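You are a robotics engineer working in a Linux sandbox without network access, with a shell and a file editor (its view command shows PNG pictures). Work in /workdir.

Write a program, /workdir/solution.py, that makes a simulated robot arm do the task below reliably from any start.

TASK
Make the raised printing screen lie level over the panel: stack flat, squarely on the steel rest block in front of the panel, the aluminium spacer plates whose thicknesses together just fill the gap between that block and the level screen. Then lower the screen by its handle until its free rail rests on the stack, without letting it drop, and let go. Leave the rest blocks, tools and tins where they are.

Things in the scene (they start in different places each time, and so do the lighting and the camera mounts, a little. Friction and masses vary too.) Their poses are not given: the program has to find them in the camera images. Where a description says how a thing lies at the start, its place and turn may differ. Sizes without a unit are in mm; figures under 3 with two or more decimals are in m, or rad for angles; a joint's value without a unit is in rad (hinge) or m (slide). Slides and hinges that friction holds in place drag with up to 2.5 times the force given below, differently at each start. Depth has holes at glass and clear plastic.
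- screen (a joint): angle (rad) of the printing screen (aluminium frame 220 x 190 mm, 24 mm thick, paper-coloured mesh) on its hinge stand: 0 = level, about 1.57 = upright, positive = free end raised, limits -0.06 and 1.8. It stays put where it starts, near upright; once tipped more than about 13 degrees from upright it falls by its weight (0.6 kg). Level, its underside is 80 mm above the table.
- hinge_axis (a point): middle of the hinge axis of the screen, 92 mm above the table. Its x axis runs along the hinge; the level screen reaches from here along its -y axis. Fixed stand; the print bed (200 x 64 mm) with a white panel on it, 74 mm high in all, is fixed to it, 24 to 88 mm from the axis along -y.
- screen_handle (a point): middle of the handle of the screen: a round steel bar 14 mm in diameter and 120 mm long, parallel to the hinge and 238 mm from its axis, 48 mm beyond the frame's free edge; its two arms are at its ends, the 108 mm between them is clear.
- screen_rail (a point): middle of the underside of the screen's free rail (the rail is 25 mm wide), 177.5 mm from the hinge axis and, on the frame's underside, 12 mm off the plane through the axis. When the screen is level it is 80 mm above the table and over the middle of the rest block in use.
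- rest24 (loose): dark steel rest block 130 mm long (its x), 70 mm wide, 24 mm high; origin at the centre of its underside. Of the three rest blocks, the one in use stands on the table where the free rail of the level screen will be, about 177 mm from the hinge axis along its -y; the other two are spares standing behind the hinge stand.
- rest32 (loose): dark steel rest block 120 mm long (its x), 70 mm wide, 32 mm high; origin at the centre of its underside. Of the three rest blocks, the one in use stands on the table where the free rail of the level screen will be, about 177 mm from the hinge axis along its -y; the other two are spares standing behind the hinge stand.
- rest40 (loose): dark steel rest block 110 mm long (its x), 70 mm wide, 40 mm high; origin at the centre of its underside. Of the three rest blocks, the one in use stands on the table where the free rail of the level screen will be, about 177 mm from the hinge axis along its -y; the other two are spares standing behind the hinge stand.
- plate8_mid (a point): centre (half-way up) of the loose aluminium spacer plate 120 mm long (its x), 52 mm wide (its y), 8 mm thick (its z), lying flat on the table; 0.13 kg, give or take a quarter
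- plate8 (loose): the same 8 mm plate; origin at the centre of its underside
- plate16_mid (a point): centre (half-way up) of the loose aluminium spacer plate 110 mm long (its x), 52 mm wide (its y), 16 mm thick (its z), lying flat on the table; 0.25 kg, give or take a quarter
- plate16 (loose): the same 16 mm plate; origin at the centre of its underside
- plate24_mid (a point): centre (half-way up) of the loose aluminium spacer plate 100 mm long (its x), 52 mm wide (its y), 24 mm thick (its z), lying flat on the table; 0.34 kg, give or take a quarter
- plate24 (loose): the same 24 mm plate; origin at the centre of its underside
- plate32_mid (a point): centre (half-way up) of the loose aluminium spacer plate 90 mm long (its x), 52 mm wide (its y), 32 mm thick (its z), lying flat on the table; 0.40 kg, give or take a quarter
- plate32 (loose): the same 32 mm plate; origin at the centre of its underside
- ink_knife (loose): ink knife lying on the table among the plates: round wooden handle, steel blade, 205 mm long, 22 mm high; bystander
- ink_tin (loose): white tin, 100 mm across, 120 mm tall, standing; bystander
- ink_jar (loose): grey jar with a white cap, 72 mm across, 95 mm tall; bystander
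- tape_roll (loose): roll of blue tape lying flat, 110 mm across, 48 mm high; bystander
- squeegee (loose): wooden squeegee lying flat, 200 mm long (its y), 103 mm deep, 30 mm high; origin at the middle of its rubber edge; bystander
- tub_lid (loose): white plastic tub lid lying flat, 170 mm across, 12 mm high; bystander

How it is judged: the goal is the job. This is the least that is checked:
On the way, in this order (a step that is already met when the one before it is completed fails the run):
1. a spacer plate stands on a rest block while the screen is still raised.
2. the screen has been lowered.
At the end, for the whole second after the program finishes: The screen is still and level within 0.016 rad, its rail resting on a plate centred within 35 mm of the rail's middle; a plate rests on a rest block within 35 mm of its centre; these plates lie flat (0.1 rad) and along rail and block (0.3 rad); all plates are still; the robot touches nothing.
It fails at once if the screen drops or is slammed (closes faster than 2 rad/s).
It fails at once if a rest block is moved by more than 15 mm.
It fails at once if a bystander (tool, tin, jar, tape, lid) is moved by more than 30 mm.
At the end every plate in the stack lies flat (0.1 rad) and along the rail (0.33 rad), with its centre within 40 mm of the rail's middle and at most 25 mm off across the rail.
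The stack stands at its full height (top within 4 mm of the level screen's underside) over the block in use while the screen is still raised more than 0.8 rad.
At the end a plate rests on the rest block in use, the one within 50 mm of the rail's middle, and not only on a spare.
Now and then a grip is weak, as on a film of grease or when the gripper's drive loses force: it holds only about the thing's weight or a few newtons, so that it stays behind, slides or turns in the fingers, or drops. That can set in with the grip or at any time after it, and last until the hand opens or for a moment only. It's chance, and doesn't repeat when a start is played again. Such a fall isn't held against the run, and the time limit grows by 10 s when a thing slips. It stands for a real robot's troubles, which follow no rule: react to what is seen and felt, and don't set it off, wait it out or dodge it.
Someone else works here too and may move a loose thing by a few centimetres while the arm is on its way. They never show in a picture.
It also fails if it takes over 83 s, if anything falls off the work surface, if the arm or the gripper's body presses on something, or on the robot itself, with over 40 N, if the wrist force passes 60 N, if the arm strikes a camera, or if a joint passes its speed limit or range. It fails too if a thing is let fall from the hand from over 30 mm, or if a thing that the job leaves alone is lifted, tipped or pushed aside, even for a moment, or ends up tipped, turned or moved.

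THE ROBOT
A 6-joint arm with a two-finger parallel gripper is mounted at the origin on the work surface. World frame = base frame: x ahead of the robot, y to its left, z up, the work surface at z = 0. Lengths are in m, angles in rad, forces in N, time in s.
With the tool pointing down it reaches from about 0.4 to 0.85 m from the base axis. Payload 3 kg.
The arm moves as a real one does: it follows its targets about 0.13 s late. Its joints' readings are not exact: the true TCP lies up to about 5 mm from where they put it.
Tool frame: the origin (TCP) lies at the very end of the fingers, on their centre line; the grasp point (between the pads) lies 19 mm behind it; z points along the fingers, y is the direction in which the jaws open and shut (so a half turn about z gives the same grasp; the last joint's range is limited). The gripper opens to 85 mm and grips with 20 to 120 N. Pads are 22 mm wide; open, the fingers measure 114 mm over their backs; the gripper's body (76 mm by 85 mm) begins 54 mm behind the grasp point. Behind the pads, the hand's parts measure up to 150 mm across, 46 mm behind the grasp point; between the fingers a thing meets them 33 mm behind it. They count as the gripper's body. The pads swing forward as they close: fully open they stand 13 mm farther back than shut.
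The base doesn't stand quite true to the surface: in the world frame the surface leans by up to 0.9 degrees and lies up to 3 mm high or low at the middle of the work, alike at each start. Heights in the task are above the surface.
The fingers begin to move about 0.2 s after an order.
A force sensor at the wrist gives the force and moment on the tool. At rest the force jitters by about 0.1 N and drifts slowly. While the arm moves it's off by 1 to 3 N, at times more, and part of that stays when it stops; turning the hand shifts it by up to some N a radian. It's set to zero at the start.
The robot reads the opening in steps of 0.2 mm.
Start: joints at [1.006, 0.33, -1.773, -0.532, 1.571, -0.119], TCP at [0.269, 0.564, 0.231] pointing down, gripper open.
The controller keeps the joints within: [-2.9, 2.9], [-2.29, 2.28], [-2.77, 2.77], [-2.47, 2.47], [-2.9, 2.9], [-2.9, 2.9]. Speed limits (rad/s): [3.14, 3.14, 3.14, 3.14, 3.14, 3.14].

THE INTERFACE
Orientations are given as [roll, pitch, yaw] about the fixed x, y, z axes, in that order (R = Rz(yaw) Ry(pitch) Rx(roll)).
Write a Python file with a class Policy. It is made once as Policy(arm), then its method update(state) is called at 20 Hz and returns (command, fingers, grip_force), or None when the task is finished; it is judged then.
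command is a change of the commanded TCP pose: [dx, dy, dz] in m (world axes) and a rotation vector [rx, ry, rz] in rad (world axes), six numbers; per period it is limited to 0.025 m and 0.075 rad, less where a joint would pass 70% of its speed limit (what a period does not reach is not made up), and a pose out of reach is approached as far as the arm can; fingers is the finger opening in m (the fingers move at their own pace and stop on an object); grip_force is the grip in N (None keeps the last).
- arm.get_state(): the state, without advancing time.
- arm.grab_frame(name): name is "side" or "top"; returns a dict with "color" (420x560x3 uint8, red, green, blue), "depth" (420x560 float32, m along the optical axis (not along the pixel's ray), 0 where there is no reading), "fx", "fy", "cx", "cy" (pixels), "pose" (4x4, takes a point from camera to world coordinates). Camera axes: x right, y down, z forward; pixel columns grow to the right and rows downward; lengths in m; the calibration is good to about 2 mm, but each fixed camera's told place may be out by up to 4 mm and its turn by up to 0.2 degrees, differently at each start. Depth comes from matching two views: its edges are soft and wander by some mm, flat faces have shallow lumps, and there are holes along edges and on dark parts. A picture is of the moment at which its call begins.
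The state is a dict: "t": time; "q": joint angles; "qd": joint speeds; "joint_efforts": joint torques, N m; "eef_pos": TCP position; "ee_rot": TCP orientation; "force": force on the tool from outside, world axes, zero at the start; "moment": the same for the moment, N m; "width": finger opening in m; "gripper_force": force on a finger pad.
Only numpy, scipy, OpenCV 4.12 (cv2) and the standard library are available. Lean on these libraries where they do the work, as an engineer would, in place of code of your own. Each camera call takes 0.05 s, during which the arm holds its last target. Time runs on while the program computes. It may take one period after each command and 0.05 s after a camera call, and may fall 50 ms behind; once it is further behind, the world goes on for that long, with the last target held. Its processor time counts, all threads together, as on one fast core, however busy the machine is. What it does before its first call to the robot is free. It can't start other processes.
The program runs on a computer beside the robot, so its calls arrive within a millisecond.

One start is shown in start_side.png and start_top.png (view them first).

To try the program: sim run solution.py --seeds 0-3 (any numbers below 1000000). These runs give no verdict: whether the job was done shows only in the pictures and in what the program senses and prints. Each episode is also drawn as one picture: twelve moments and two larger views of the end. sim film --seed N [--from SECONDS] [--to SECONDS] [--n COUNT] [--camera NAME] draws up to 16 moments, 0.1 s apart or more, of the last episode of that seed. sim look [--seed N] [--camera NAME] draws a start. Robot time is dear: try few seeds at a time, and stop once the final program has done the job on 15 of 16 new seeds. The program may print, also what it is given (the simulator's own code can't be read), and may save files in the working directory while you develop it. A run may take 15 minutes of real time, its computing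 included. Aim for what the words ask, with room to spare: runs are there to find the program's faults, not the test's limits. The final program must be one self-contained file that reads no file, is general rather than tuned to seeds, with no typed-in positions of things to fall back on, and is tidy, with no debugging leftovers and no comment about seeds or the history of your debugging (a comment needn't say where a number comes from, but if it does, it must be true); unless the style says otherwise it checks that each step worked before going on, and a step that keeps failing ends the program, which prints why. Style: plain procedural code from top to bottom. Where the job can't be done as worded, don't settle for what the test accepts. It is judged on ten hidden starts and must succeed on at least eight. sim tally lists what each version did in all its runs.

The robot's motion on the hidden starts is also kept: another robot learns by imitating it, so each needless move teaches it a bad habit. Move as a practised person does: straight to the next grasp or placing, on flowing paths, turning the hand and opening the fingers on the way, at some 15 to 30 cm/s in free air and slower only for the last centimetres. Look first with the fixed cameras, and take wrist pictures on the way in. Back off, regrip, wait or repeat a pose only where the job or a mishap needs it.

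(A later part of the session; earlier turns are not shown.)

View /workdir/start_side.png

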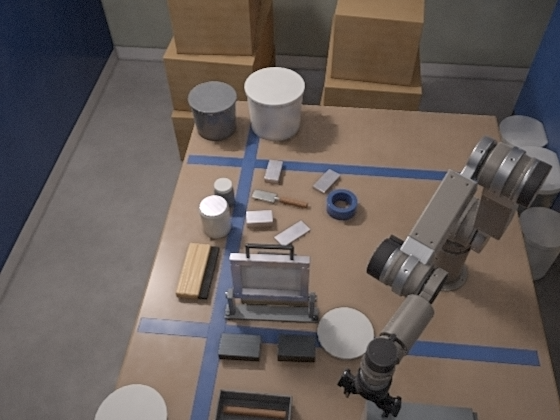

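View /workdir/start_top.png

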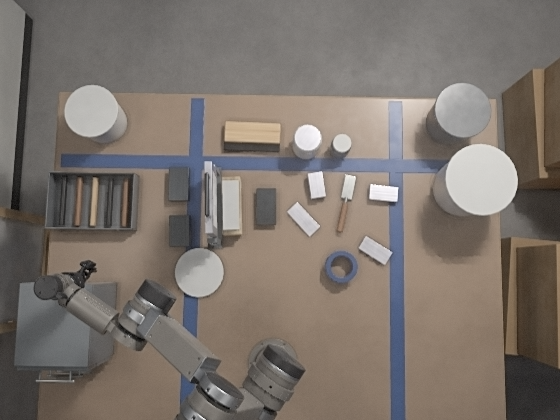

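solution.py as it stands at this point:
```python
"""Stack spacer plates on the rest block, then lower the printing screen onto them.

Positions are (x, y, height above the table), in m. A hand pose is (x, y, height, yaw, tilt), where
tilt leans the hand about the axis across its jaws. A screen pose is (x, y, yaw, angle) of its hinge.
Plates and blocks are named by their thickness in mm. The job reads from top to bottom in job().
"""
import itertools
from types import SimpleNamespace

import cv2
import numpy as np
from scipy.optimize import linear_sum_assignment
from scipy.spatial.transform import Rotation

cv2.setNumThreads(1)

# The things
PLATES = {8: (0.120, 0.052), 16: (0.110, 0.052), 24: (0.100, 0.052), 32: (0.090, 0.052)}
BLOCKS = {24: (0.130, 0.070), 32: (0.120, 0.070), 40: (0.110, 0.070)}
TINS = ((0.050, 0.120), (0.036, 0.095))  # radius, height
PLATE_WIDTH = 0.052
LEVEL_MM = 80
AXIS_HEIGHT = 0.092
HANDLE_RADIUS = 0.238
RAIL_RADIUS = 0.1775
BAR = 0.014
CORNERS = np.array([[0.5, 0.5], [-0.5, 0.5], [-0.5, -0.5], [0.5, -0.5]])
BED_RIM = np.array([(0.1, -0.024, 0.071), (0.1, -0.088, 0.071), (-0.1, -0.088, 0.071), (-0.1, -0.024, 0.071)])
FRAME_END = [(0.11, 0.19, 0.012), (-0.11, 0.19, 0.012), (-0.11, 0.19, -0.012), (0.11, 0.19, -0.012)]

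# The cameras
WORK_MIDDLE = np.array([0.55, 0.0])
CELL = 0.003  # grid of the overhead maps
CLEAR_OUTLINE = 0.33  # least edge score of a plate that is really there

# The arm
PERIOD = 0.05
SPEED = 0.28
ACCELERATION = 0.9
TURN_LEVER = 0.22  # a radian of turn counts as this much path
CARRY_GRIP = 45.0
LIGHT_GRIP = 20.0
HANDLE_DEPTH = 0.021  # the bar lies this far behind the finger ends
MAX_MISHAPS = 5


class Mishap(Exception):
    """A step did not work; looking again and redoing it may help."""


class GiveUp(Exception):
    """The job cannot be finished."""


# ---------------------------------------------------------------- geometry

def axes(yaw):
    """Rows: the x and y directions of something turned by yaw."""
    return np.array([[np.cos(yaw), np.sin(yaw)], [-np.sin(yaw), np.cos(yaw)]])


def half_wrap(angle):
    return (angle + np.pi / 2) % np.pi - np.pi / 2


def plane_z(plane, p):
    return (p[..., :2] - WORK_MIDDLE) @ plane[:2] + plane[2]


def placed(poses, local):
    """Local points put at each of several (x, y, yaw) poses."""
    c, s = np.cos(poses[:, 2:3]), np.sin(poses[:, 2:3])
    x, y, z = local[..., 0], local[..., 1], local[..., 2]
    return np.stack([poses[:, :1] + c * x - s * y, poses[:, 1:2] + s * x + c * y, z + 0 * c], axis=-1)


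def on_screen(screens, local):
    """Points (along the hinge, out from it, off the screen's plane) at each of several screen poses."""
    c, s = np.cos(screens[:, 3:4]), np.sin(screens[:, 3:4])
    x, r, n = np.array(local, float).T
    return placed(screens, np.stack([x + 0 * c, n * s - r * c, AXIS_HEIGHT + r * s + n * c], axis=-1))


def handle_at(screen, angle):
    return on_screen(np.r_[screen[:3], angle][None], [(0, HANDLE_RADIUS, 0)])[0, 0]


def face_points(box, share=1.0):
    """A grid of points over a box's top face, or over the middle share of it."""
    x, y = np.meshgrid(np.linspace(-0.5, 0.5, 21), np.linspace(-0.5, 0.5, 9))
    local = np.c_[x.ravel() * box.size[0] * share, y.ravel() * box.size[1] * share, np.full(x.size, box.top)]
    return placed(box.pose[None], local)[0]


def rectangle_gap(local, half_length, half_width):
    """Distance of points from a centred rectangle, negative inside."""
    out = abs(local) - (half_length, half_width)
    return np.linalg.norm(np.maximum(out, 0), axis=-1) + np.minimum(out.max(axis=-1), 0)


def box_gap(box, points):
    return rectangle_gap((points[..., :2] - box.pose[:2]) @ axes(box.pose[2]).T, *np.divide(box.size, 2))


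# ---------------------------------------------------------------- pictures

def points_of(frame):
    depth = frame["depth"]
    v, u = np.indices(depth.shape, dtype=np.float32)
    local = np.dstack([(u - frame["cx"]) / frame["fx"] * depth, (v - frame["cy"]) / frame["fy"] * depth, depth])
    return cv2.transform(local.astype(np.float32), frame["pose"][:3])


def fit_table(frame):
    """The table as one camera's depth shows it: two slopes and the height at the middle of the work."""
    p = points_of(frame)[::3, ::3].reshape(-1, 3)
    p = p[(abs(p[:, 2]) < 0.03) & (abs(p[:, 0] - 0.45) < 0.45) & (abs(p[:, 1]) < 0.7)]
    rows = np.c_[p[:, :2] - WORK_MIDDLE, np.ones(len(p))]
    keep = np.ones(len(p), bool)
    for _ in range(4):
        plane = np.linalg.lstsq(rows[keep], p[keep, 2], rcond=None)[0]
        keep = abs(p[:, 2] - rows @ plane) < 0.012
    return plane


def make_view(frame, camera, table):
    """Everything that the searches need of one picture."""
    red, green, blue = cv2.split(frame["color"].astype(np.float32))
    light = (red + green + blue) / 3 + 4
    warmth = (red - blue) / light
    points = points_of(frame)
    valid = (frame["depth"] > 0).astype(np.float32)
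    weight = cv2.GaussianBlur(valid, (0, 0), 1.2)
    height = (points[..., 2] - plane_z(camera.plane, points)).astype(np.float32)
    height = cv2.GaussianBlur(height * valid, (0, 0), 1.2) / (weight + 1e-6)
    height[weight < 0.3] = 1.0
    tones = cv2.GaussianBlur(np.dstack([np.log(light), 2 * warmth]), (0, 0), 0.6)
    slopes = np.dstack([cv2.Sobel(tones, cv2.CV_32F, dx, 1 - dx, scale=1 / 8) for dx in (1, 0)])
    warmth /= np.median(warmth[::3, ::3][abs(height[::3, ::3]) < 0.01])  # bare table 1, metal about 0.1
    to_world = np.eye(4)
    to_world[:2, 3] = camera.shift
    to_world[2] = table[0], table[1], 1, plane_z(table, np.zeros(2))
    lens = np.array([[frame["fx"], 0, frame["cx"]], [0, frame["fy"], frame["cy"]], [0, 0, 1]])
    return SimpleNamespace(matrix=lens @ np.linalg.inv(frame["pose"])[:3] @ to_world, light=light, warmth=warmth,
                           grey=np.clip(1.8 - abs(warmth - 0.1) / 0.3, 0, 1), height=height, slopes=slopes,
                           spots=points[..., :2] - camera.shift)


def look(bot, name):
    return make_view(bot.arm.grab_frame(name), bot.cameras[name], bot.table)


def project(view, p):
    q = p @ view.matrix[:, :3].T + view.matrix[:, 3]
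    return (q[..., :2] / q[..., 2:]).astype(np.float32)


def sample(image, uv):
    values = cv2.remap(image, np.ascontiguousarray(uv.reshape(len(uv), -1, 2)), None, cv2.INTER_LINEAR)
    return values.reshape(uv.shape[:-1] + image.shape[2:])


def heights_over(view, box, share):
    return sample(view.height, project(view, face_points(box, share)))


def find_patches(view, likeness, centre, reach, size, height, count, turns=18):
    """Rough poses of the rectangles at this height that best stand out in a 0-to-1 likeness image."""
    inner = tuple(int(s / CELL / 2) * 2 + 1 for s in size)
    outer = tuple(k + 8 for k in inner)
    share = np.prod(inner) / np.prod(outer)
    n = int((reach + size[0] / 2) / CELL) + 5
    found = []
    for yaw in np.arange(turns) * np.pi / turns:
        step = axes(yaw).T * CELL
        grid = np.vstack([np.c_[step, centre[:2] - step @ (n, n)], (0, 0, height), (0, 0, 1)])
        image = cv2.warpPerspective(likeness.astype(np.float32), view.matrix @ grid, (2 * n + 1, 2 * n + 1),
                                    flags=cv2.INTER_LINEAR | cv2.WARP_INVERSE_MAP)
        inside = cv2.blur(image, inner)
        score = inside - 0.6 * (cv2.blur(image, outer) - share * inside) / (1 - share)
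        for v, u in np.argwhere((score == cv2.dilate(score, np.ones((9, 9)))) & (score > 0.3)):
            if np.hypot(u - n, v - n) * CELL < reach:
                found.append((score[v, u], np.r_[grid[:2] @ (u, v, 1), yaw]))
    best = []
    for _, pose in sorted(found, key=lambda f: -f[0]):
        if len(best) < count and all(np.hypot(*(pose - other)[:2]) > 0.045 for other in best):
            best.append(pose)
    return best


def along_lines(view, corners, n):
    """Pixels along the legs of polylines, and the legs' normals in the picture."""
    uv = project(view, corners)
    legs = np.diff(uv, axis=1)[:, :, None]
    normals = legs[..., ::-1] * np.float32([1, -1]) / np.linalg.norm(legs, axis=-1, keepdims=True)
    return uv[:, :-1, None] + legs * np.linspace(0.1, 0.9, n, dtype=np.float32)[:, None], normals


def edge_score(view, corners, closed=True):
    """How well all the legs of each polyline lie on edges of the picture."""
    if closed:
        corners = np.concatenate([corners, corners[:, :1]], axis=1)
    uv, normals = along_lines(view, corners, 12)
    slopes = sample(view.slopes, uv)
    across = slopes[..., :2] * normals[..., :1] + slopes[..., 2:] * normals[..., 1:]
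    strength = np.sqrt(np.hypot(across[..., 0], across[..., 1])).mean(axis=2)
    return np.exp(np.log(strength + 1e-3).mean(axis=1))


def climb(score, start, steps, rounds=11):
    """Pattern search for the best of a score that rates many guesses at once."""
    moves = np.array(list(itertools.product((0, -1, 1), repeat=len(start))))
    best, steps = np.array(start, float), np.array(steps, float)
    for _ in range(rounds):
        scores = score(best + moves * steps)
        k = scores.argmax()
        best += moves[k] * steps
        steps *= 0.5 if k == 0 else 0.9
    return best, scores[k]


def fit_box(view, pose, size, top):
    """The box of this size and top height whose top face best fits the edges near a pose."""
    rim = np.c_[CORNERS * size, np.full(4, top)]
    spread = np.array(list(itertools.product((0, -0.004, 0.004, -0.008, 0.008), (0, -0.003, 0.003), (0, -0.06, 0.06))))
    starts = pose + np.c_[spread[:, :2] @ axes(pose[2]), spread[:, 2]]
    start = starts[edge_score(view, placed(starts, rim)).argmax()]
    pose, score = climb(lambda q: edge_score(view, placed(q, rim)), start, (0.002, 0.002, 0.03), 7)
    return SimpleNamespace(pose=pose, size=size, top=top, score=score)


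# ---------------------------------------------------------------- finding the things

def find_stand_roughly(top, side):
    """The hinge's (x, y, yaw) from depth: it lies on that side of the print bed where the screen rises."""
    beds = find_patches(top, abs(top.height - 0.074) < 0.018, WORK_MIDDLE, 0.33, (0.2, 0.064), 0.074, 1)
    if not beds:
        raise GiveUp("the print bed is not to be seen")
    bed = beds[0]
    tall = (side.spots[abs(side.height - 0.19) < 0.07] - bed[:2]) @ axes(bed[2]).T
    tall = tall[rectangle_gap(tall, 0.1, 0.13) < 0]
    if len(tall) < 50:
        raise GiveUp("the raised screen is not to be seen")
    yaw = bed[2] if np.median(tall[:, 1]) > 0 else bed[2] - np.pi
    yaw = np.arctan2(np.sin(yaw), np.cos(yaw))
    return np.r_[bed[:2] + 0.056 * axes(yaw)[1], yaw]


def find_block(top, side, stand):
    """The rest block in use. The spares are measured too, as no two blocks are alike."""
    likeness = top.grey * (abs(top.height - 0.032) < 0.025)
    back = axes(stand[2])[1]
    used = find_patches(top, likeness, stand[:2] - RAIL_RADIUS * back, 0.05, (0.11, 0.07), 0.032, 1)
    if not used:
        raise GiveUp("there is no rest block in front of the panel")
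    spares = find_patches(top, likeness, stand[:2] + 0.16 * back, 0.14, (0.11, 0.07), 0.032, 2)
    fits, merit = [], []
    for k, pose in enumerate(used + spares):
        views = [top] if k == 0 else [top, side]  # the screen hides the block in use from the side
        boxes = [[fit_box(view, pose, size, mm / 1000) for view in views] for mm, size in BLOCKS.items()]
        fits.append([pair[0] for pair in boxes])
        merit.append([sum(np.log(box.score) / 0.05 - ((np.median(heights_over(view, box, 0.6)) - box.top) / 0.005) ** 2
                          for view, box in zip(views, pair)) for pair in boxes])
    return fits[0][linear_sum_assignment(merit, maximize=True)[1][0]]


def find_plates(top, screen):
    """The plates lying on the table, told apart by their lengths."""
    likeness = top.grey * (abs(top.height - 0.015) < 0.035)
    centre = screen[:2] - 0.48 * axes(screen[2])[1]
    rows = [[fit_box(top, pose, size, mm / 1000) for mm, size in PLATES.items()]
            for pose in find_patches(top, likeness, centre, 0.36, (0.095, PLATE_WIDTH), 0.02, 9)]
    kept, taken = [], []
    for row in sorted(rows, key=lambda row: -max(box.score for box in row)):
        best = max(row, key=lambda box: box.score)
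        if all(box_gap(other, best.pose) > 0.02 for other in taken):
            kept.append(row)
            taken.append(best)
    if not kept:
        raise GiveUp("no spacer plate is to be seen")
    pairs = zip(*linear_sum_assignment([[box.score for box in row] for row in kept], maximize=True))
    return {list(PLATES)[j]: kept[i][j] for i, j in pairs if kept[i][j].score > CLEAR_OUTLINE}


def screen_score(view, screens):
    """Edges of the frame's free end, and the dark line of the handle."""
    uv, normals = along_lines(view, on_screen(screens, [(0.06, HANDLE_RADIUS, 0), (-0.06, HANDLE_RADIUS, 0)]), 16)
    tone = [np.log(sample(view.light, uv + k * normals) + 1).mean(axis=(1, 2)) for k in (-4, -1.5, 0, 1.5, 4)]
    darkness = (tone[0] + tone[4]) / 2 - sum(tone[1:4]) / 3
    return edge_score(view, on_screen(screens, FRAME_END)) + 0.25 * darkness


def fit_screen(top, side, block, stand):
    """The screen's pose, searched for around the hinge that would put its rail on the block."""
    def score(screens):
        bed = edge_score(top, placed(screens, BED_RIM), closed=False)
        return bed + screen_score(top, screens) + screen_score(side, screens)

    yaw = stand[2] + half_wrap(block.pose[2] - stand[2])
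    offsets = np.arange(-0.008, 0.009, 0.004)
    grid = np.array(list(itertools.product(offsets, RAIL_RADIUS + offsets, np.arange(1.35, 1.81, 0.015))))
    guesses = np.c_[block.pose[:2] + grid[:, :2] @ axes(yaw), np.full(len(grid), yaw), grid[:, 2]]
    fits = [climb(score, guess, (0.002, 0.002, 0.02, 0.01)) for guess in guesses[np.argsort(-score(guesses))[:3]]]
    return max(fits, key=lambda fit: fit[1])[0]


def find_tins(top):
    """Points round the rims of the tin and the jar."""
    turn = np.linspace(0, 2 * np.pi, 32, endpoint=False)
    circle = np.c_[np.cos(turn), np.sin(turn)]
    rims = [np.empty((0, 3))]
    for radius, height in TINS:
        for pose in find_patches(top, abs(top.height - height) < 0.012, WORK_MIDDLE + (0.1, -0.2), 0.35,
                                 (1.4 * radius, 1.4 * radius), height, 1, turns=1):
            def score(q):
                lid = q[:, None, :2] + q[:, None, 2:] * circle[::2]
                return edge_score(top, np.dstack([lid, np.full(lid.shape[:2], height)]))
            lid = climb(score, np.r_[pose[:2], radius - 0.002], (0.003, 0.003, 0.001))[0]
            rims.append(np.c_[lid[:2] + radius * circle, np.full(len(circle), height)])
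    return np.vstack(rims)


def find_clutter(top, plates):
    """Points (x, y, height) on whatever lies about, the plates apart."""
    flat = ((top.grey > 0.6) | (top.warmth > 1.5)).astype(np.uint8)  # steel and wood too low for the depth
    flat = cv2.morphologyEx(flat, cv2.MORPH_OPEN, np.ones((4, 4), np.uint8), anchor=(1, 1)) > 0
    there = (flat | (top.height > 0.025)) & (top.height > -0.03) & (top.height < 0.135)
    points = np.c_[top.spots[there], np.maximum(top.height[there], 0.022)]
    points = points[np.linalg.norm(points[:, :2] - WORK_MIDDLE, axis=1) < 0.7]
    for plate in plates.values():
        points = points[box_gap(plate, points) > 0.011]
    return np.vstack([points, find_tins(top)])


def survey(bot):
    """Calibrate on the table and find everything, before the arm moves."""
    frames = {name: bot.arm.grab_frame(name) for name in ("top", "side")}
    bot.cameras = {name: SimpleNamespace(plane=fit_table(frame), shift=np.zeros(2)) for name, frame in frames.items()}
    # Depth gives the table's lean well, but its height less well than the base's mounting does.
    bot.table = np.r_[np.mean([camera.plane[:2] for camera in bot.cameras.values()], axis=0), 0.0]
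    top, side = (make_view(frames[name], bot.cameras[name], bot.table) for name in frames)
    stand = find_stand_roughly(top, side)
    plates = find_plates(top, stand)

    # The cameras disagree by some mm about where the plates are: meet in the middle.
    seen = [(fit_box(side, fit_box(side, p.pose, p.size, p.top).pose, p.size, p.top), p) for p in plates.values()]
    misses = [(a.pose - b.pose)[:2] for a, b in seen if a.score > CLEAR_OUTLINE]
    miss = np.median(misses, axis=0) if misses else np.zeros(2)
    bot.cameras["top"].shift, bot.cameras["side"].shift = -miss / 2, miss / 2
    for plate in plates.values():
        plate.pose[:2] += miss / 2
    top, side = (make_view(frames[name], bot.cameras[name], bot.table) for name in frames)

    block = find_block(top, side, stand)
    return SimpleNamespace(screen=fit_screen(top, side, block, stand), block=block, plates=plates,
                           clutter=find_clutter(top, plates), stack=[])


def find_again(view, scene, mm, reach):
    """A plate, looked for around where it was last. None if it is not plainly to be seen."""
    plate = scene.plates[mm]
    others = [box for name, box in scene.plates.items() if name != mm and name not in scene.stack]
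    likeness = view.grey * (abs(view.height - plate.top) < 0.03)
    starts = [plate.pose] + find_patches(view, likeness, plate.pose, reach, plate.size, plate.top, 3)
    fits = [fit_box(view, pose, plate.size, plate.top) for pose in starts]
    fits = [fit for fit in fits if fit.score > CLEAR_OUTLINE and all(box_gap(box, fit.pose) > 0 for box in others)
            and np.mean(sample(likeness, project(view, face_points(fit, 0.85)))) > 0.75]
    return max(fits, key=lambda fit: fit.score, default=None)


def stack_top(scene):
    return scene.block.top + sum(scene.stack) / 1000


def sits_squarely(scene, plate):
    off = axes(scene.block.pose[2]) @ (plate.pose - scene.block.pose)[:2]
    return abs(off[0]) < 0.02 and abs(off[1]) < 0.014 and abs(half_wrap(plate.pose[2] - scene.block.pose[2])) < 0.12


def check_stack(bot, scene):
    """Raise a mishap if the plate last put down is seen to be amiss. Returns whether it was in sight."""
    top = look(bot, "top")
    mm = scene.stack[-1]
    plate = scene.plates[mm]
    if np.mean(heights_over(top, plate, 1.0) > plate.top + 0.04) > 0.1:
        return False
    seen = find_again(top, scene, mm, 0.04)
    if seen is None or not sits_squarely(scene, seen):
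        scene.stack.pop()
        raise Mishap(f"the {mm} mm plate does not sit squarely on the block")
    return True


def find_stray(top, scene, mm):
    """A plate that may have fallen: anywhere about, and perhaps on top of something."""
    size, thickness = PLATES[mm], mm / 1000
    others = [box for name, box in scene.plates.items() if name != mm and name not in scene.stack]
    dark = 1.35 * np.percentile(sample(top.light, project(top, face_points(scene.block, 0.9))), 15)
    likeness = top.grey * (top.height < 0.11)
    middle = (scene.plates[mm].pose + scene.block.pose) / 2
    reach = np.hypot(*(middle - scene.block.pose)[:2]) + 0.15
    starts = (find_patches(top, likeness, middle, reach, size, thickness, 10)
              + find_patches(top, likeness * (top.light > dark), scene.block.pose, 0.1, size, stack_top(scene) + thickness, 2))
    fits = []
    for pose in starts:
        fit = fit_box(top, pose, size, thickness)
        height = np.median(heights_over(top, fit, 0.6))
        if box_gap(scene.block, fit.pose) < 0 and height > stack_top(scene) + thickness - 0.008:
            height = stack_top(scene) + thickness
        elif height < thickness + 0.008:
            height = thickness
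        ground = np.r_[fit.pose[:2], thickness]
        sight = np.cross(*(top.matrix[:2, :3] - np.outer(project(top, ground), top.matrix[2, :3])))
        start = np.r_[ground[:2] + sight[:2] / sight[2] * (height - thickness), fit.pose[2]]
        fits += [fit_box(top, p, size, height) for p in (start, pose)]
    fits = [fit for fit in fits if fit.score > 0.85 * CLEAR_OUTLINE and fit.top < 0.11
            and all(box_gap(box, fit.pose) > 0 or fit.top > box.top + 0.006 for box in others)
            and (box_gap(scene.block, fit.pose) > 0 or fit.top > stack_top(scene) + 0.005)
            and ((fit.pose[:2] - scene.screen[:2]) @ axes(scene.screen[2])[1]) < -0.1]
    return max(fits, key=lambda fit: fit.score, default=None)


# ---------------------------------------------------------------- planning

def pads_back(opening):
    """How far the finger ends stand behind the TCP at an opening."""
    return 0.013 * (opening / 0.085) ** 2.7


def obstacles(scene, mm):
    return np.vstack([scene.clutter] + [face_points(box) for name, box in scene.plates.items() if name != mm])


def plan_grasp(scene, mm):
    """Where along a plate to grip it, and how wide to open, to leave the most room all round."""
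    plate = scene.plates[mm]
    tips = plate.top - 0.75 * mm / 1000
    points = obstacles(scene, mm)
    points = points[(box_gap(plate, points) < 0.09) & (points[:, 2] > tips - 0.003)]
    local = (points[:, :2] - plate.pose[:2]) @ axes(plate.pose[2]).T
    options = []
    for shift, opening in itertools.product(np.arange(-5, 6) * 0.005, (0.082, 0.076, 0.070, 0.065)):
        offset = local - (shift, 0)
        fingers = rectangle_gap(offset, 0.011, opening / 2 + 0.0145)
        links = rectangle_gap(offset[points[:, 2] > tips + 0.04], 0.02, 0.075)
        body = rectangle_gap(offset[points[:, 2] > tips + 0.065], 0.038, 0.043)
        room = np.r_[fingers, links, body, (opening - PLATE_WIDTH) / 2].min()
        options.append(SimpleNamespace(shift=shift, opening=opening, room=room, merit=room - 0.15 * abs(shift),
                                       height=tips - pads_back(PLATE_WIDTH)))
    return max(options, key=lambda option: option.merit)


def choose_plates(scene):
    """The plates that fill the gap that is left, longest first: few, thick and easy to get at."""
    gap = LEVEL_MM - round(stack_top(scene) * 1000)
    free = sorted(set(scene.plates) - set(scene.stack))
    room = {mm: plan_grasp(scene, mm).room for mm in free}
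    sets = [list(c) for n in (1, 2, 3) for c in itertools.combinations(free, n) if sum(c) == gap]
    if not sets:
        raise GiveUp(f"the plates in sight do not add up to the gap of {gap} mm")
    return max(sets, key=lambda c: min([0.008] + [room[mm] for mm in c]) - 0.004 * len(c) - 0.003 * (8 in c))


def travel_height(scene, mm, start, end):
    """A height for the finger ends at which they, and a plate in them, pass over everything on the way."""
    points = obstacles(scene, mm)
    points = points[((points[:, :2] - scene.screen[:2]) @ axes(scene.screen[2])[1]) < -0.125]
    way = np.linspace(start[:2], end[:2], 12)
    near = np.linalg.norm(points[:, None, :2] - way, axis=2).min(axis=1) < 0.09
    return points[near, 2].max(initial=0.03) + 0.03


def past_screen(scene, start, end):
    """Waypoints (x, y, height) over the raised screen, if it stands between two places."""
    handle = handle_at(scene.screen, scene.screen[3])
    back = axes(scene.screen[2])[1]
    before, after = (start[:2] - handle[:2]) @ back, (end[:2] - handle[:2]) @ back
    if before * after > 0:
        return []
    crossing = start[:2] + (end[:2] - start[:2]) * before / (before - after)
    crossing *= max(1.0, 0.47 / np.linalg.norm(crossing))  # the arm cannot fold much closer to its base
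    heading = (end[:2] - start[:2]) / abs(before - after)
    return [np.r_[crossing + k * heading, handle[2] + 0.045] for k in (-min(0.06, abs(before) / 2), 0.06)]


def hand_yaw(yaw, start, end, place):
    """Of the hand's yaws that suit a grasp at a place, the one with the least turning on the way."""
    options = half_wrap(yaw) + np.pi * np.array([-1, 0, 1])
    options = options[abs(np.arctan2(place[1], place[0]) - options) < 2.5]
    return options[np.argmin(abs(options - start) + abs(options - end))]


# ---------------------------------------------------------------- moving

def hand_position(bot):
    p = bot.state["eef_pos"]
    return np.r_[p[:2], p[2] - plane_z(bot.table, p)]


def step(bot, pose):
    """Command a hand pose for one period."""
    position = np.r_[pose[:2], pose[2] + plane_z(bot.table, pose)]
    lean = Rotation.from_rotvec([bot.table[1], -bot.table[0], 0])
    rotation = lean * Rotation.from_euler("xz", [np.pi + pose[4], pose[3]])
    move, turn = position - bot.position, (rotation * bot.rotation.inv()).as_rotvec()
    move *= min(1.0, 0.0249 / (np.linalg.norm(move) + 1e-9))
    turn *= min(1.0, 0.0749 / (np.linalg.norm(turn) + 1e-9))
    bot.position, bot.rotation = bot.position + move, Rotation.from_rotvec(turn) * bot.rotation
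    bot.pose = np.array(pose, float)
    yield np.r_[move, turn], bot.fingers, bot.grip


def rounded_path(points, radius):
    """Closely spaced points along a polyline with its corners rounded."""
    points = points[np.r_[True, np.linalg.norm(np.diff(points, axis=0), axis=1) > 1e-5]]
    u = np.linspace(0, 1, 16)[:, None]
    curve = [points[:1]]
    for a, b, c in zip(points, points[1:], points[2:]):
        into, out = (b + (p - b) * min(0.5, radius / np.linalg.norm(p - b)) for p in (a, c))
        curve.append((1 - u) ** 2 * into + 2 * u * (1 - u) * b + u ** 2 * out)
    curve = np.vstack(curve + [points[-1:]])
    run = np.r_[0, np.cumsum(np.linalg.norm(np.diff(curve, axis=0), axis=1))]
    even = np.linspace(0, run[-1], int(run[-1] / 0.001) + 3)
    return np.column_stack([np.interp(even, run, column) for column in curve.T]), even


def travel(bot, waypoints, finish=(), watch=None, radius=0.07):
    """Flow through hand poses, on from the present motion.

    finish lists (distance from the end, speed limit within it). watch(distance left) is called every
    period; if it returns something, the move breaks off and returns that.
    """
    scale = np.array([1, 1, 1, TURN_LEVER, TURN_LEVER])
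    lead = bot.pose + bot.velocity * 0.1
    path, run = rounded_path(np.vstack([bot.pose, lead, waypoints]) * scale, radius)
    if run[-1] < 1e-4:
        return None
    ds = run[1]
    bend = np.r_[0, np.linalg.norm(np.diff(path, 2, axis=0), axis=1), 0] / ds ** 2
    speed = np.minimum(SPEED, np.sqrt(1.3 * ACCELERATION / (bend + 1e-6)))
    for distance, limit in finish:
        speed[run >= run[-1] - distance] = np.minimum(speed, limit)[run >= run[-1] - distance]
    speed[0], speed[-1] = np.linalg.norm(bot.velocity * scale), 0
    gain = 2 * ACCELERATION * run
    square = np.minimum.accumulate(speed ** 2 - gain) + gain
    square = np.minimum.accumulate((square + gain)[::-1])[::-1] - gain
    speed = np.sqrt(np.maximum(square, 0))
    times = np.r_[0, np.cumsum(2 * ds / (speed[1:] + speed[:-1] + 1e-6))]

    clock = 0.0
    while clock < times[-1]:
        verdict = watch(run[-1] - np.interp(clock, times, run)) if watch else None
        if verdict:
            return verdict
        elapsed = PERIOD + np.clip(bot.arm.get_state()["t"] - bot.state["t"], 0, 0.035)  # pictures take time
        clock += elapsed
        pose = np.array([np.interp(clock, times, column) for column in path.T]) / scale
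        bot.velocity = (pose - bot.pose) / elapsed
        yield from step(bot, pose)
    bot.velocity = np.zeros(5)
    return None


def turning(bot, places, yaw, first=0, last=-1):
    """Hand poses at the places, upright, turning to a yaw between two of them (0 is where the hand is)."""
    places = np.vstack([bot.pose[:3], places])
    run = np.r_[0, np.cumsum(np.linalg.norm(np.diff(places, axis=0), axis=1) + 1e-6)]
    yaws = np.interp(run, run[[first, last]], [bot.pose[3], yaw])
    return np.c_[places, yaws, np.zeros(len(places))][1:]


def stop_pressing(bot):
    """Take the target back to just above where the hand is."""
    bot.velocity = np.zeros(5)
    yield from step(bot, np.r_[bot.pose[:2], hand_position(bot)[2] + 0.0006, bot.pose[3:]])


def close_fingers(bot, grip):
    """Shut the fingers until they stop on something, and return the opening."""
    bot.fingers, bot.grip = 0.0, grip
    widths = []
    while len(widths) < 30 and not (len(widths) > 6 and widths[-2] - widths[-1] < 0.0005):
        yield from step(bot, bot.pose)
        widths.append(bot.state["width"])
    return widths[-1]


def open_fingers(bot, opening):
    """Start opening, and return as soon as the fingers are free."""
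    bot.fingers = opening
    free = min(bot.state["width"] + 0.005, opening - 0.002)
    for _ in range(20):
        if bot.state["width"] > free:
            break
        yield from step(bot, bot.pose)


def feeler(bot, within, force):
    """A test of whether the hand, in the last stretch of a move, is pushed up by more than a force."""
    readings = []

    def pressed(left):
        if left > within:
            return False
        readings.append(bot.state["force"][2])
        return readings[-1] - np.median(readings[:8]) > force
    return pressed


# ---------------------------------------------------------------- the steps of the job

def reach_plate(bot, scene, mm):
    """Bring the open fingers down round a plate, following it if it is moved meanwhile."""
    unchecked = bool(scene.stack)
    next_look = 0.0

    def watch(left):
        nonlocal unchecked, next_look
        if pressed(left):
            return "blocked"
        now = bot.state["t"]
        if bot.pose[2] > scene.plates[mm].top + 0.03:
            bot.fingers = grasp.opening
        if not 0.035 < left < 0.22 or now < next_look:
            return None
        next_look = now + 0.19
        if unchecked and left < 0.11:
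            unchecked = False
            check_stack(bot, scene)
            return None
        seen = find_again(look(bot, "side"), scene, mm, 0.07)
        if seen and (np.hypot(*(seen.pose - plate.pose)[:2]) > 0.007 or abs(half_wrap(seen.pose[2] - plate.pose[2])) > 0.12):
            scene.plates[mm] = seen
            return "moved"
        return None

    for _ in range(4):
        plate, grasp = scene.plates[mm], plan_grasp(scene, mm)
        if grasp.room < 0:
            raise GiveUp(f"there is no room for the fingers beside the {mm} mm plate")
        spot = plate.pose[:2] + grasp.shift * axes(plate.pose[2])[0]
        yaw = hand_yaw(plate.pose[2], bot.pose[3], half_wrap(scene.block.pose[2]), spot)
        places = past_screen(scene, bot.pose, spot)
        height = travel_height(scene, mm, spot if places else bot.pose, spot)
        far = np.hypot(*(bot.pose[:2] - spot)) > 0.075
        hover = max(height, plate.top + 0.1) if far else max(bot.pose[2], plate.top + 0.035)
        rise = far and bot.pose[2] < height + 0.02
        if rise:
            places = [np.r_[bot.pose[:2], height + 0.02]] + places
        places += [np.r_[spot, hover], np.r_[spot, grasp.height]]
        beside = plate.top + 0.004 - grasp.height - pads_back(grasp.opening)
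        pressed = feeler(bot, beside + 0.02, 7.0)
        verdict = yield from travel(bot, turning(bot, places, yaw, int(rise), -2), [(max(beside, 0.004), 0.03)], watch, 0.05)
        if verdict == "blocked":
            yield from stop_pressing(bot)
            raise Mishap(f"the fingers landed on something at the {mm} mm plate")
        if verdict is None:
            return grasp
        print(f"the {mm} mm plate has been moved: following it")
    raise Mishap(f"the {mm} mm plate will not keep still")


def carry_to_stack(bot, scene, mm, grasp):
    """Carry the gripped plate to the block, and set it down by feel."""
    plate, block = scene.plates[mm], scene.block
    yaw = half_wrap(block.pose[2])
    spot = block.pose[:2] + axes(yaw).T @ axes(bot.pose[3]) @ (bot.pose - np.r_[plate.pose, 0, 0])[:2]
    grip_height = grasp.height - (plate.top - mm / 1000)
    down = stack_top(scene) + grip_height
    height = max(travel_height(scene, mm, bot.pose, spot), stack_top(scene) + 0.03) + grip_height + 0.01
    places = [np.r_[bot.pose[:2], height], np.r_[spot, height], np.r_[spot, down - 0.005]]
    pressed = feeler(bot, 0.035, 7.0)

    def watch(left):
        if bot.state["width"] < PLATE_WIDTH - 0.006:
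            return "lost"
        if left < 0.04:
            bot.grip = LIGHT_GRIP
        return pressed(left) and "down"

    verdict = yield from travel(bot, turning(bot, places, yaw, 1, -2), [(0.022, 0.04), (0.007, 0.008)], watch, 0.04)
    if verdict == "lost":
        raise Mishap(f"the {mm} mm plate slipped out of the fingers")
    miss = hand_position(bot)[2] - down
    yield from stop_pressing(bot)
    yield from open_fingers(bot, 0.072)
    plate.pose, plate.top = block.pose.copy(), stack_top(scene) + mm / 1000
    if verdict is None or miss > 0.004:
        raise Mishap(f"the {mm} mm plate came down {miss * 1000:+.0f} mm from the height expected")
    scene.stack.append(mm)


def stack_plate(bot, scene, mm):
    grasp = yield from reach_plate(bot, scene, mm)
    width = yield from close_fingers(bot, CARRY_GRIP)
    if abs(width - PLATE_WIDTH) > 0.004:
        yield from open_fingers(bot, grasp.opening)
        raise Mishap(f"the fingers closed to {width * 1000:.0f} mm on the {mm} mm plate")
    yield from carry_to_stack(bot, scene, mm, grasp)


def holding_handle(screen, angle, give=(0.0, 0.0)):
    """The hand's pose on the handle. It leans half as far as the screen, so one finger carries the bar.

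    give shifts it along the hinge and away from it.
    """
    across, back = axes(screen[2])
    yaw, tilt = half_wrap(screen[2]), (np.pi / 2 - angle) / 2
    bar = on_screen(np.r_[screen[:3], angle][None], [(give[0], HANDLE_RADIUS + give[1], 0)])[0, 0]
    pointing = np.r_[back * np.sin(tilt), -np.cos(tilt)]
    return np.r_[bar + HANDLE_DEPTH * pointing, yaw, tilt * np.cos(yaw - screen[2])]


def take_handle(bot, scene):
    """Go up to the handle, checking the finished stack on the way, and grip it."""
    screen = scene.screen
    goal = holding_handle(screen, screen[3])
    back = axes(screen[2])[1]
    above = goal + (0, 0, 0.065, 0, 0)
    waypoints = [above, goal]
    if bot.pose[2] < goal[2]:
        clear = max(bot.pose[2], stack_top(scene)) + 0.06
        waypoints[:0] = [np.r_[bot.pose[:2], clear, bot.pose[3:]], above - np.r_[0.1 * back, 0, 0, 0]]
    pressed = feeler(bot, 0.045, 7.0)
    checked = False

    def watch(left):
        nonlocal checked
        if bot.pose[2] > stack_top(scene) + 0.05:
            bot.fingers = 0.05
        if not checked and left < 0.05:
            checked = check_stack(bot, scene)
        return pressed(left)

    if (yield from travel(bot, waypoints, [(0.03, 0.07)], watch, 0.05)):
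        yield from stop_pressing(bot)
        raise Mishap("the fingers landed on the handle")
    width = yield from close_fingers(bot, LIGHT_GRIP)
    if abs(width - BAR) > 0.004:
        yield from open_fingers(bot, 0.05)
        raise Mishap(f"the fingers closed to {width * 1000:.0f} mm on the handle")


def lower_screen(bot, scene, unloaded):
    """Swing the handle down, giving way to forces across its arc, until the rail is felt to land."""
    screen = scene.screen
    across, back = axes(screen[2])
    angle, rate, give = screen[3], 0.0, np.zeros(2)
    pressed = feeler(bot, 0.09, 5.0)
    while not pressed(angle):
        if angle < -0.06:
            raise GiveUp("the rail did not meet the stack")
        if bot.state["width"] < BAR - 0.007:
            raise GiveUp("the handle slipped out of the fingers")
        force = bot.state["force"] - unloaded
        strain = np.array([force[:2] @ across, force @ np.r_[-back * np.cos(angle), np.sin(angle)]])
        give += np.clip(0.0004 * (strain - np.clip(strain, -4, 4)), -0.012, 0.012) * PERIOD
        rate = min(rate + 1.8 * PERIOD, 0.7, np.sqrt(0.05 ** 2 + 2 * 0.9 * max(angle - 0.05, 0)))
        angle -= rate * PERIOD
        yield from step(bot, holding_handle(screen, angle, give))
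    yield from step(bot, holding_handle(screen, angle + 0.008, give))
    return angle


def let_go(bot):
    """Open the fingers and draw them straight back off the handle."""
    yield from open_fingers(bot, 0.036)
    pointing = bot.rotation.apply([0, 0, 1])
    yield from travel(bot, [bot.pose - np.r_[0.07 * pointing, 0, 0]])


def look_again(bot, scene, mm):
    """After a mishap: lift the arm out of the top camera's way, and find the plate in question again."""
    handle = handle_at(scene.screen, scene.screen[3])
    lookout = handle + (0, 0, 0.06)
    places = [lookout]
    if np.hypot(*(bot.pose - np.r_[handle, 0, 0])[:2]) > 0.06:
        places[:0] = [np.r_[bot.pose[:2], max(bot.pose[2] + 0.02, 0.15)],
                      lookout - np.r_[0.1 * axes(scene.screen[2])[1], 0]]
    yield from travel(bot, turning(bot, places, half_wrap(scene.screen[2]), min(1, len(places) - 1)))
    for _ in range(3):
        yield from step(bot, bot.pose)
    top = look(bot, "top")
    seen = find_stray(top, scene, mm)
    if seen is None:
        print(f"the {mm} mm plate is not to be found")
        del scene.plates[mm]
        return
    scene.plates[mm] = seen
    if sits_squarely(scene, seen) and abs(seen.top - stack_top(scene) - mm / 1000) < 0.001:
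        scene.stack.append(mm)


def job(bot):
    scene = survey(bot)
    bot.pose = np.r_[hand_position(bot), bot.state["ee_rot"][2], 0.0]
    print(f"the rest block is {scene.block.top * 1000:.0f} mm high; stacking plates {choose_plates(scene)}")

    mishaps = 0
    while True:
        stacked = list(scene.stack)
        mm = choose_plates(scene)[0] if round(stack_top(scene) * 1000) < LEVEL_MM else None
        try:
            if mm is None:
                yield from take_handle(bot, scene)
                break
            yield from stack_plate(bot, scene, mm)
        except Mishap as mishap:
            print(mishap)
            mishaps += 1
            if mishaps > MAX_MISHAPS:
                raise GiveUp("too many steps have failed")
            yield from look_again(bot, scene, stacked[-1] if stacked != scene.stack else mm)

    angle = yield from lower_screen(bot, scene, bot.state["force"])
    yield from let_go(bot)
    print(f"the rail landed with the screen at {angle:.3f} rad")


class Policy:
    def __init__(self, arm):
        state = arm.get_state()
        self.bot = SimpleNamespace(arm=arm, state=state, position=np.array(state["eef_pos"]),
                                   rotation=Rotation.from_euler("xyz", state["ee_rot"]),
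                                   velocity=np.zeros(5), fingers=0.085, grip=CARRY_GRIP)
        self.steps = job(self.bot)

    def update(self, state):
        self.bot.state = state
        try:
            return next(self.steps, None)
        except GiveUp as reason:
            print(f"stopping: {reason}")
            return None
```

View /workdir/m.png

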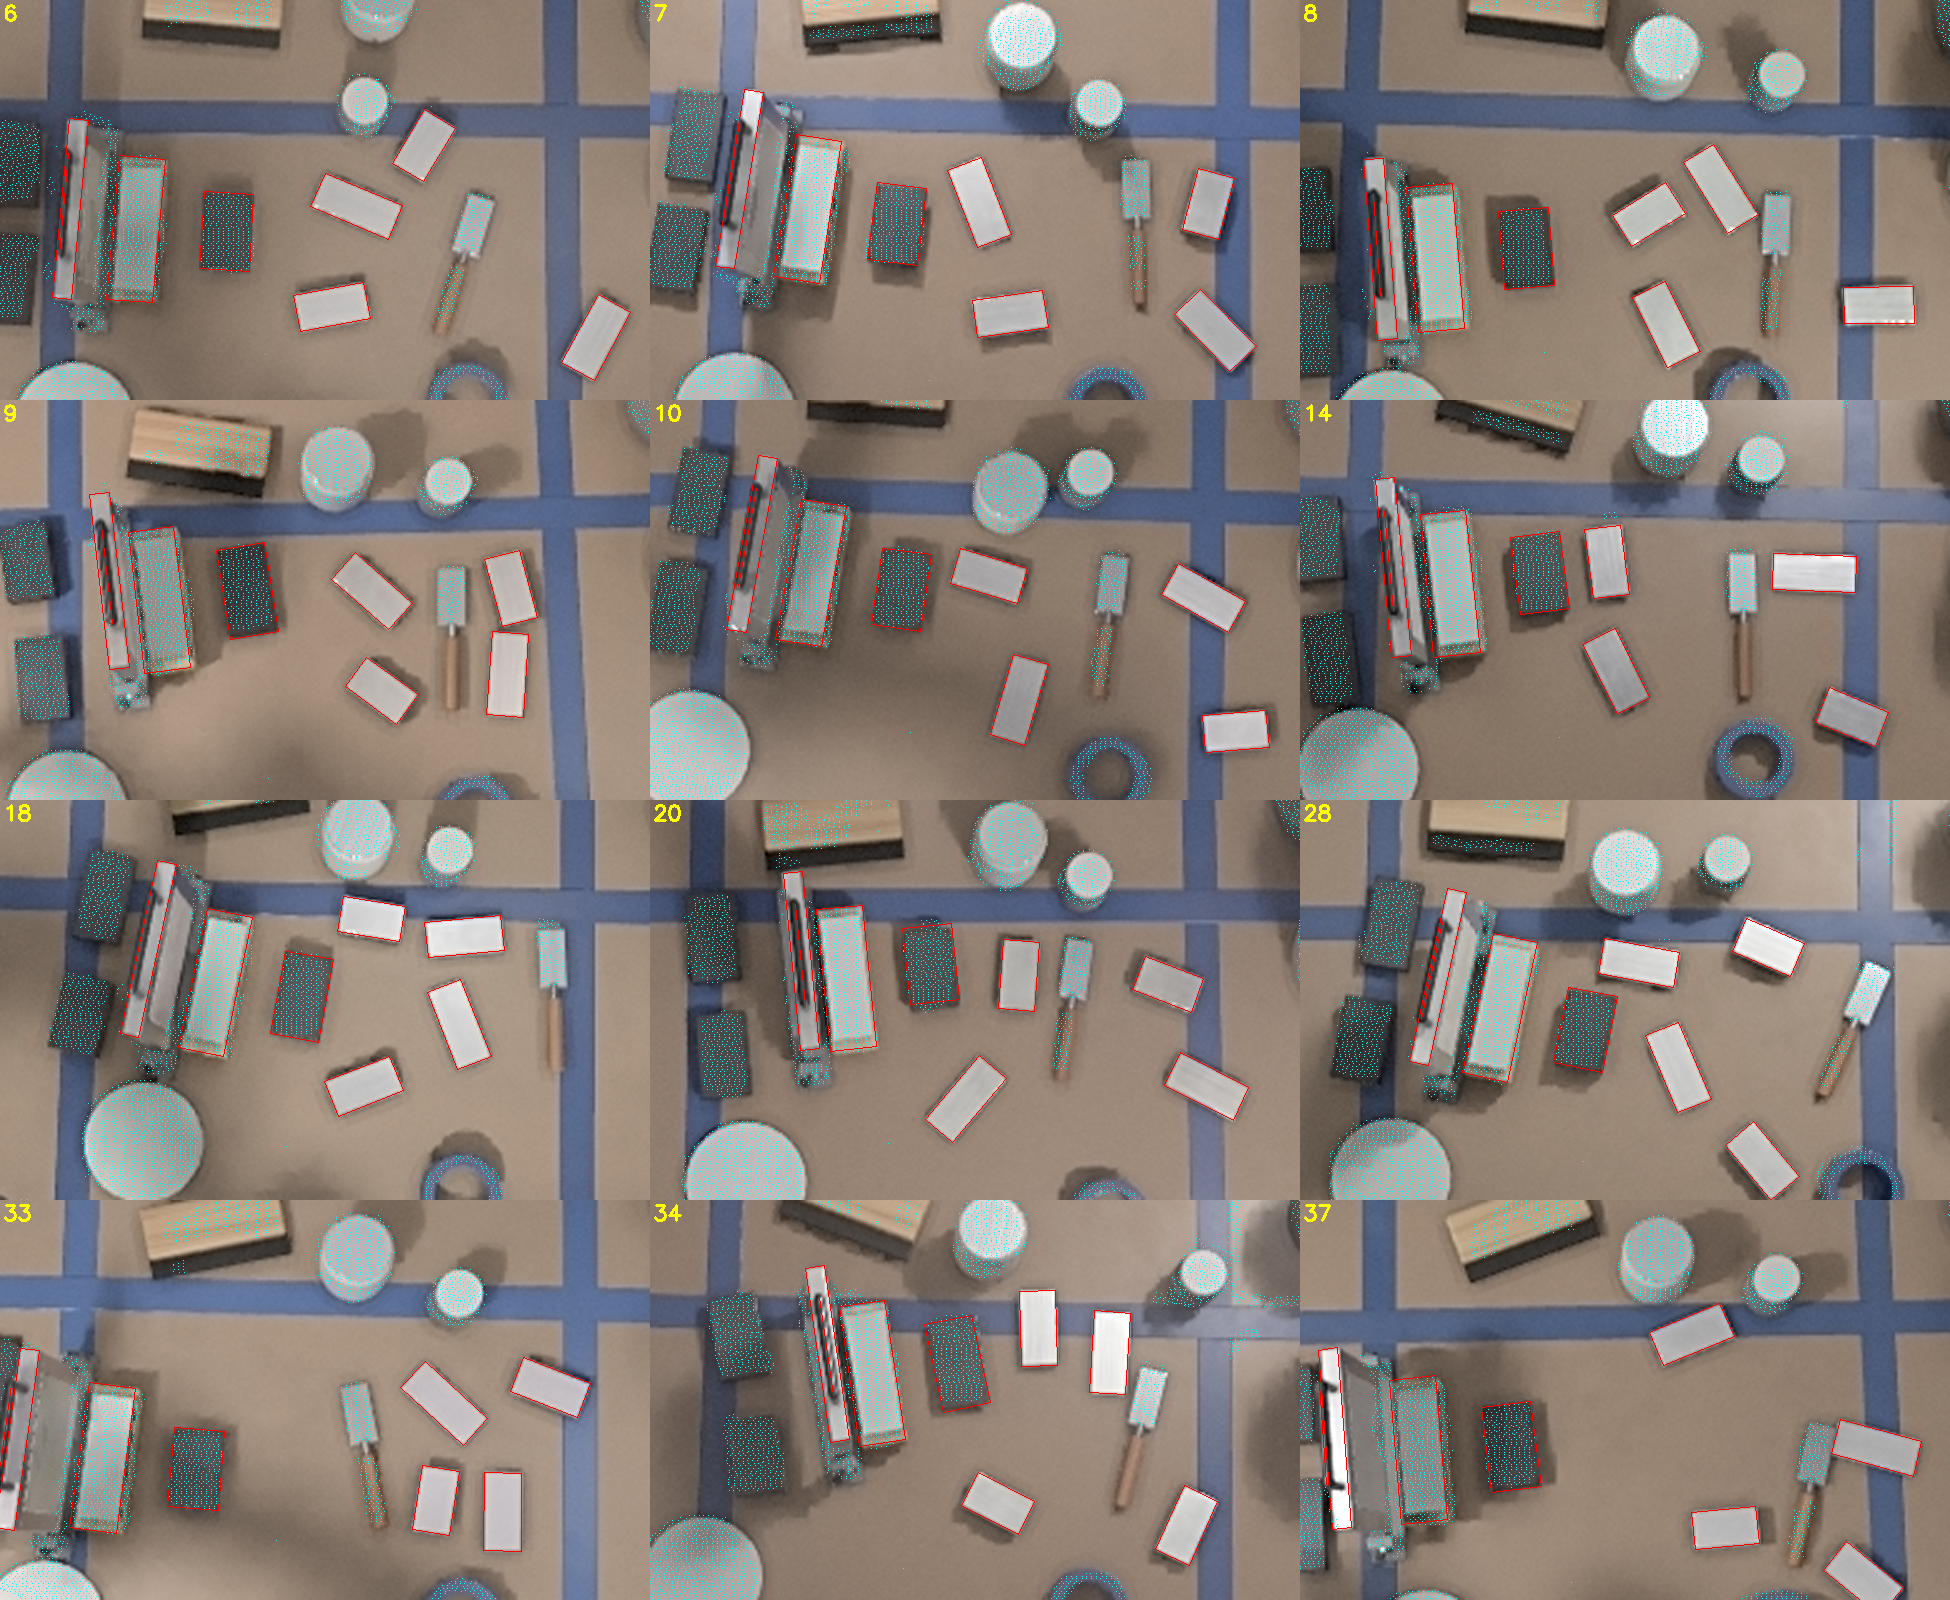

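```bash
cd /workdir; python3 - <<'E'
s=open('solution.py').read()
s=s.replace("""    return fits[0][linear_sum_assignment(merit, maximize=True)[1][0]]
""","""    block = fits[0][linear_sum_assignment(merit, maximize=True)[1][0]]

    def score(q):  # the dark sides blur the outline, so the size is left free to get the middle and the yaw right
        return edge_score(top, placed(q, np.dstack([CORNERS * q[:, None, 3:], np.full((len(q), 4), block.top)])))
    yaws = block.pose[2] + np.array([0, -0.04, 0.04])
    block.pose = max((climb(score, np.r_[block.pose[:2], yaw, block.size], (0.001, 0.001, 0.02, 0.002, 0.002), 7)
                      for yaw in yaws), key=lambda fit: fit[1])[0][:3]
    return block
""")
s=s.replace("""    flat = ((top.grey > 0.6) | (top.warmth > 1.5)).astype(np.uint8)  # steel and wood too low for the depth
    flat = cv2.morphologyEx(flat, cv2.MORPH_OPEN, np.ones((4, 4), np.uint8), anchor=(1, 1)) > 0
    there = (flat | (top.height > 0.025))""","""    steel = cv2.morphologyEx(np.uint8(top.grey > 0.6), cv2.MORPH_OPEN, np.ones((5, 5), np.uint8))
    wood = cv2.morphologyEx(np.uint8(top.warmth > 1.28), cv2.MORPH_OPEN, np.ones((3, 3), np.uint8))
    there = ((steel | wood > 0) | (top.height > 0.025))""")
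open('solution.py','w').write(s)
E
cat > devtail.py <<'E'

# ---- dev logging
import pickle as _pk, os as _os, time as _time
_P=Policy
class _Arm:
    def __init__(s,arm): s.arm=arm;s.frames=[]
    def get_state(s): return s.arm.get_state()
    def grab_frame(s,n):
        st=s.arm.get_state();f=s.arm.grab_frame(n);s.frames.append((n,st['t'],st['eef_pos'],f));return f
_print=print
_T=[0]
def print(*a): _print('[%.2f]'%_T[0],*a)
class Policy(_P):
    def __init__(s,arm):
        s.a=_Arm(arm);_P.__init__(s,s.a);s.log=[];s.name='/workdir/data/r_%d_%d.pkl'%(_time.time()*1000,_os.getpid());_print(s.name)
    def update(s,st):
        _T[0]=st['t'];r=None
        try:
            r=_P.update(s,st)
            s.log.append((st,getattr(s.bot,'pose',None),s.bot.position.copy(),s.bot.fingers))
        finally:
            if r is None or abs(st['force']).max()>45:
                _pk.dump((s.log,s.a.frames),open(s.name,'wb'))
        return r
E
cat > go.sh <<'E'
cd /workdir; cat solution.py $2 devtail.py > dev.py; sim run dev.py --seeds $1 > run.log 2>&1
python3 - <<'F'
import re,os,pickle
t=open('run.log').read()
for s,n in re.findall(r'seed (\d+):.*?(/workdir/data/r_\d+_\d+.pkl)',t,re.S):
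    if os.path.exists(n):
        os.rename(n,'data/run%s.pkl'%s)
        L,F=pickle.load(open('data/run%s.pkl'%s,'rb'))
        pickle.dump(({f[0]:[f[3]] for f in F[:2]},L[0][0]),open('data/s%s.pkl'%s,'wb'))
print(re.sub(r' *(printed:\n *)?/workdir/data/r_.*\n','',t))
F
E
python3 t4.py | cut -c1-200; bash go.sh 0
```

```text
0 0.33s 32 [16, 32] (6, 0.18000000715255737) (3, 9.15999984741211) [-2.3  0.  -5.1] th 1.48 [ 3.8 -2.8] -0.013 [-7.6  2. ] 8:0.49/20/82/15 16:0.54/0/82/15 24:0.55/0/82/15 32:0.52/0/82/13
1 0.31s 24 [24, 32] (6, 0.14000000059604645) (3, 10.710000038146973) [  0.   -4.9 -17.9] th 1.58 [-0.4 -4.3] -0.002 [ 1.5 -8.4] 8:0.48/25/65/2 16:0.49/0/82/15 24:0.54/0/82/15 32:0.54/0/82/15
2 0.29s 40 [16, 24] (7, 0.09000000357627869) (3, 12.390000343322754) [-16.3  -5.3   0. ] th 1.56 [-1.6 -6.4] 0.008 [3.7 7.7] 8:0.46/0/82/15 16:0.48/0/82/15 24:0.55/0/82/15 32:0.55/0/82/14
3 0.30s 24 [24, 32] (6, 0.03999999910593033) (3, 4.480000019073486) [  0.   -4.9 -17.2] th 1.66 [-3.9 -5.6] 0.003 [-0.6  0. ] 8:0.42/-20/82/0 16:0.50/0/82/14 24:0.51/0/82/15 32:0.58/0/82/15
4 0.30s 24 [24, 32] (6, 0.12999999523162842) (3, 10.109999656677246) [  0.   -7.9 -22.5] th 1.58 [ 2.1 -4.3] -0.015 [4.5 6.8] 8:0.48/0/82/15 16:0.53/0/82/15 24:0.54/0/82/15 32:0.59/0/82/15
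5 0.31s 32 [16, 32] (6, 0.07999999821186066) (3, 6.28000020980835) [-1.8  0.  -7.9] th 1.68 [-4.4  3.5] 0.007 [3.4 2. ] 8:0.43/0/82/15 16:0.59/0/82/15 24:0.51/0/82/15 32:0.57/-10/82/15
6 0.30s 40 [16, 24] (6, 0.11999999731779099) (3, 13.880000114440918) [-12.8  -4.6   0. ] th 1.59 [ 9.  -2.3] 0.039 [1.6 4.3] 8:0.46/0/82/15 16:0.51/0/82/15 24:0.50/0/82/15 32:0.53/0/82/-7
7 0.29s 40 [16, 24] (6, 0.1599999964237213) (3, 13.970000267028809) [-18.1  -6.5   0. ] th 1.61 [-0.4 -2.9] 0.020 [2.3 1.8] 8:0.49/0/82/15 16:0.54/0/82/15 24:0.49/0/82/15 32:0.58/0/82/15
8 0.29s 40 [16, 24] (6, 0.1599999964237213) (3, 11.279999732971191) [-6.6 -2.2  0. ] th 1.53 [ 3.3 -4. ] -0.010 [-3.5 -5.8] 8:0.50/0/76/12 16:0.53/0/82/15 24:0.58/0/82/15 32:0.54/0/82/15
9 0.31s 24 [24, 32] (6, 0.14000000059604645) (3, 11.199999809265137) [  0.   -6.  -18.1] th 1.51 [ 3.5 -1.9] 0.024 [-3.2  9.9] 8:0.48/0/76/11 16:0.48/0/82/15 24:0.51/-5/76/12 32:0.50/0/82/15
10 0.31s 40 [8, 32] (6, 0.1599999964237213) (3, 15.34000015258789) [-10.   -2.3   0. ] th 1.58 [ 0.7 -6.4] 0.030 [-0.9  7.2] 8:0.49/0/82/15 16:0.58/0/82/15 24:0.53/-20/82/-7 32:0.62/0/82/15
14 0.31s 40 [16, 24] (7, 0.14000000059604645) (3, 13.239999771118164) [-6.8 -2.1  0. ] th 1.55 [ 5.2 -4.5] 0.014 [ 4.9 -3.5] 8:0.55/0/82/15 16:0.51/0/82/15 24:0.56/0/76/12 32:0.55/0/82/15
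18 0.31s 32 [16, 32] (6, 0.12999999523162842) (3, 8.649999618530273) [-2.2  0.  -4.5] th 1.66 [ 9.1 -0.4] 0.025 [-0.5  6.2] 8:0.46/0/82/15 16:0.54/-25/82/8 24:0.51/0/82/15 32:0.58/-25/82/6
20 0.30s 40 [16, 24] (6, 0.12999999523162842) (3, 7.179999828338623) [-3.6  0.  -3.1] th 1.53 [10.1  0.1] -0.005 [5.6 0.6] 8:0.46/0/82/15 16:0.50/0/82/15 24:0.53/0/76/10 32:0.50/0/82/15
28 0.29s 40 [16, 24] (6, 0.14000000059604645) (3, 11.479999542236328) [-9.6 -2.9  0. ] th 1.60 [-2.5 -3.7] 0.009 [ 1.8 -2.7] 8:0.49/0/82/15 16:0.58/-20/82/8 24:0.52/0/82/15 32:0.62/0/82/15
33 0.30s 40 [16, 24] (6, 0.11999999731779099) (3, 11.779999732971191) [-6.5 -0.8  0. ] th 1.68 [ 1.2 -5.4] 0.039 [-3.2  4.3] 8:0.44/0/82/15 16:0.47/0/82/14 24:0.54/0/82/15 32:0.53/0/76/12
34 0.30s 24 [24, 32] (7, 0.1599999964237213) (3, 5.420000076293945) [ 0.  -0.9 -9.1] th 1.54 [-1.7  3.8] 0.009 [-6.   2.5] 8:0.53/10/82/15 16:0.55/0/82/15 24:0.58/0/82/15 32:0.52/0/82/15
37 0.30s 32 [16, 32] (6, 0.11999999731779099) (3, 8.25) [-1.6  0.  -6.5] th 1.68 [-4.2 -4.9] 0.028 [ 0.8 -2.4] 8:0.47/0/82/15 16:0.58/-25/82/-9 24:0.57/-5/82/15 32:0.51/0/82/15
seed 0: ran (24.71 s, 0.31 s of it while the program computed)
  peaks (forces smoothed over 0.04 s; joint_speed as a share of its limit): {'wrist_N': 38.48, 'joint_speed': 0.34}
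    [0.00] the rest block is 32 mm high; stacking plates [16, 32]
    [23.41] the rail landed with the screen at -0.006 rad
seed 0 drawn, picture: /workdir/pics/film_22_0.png
1 run
```

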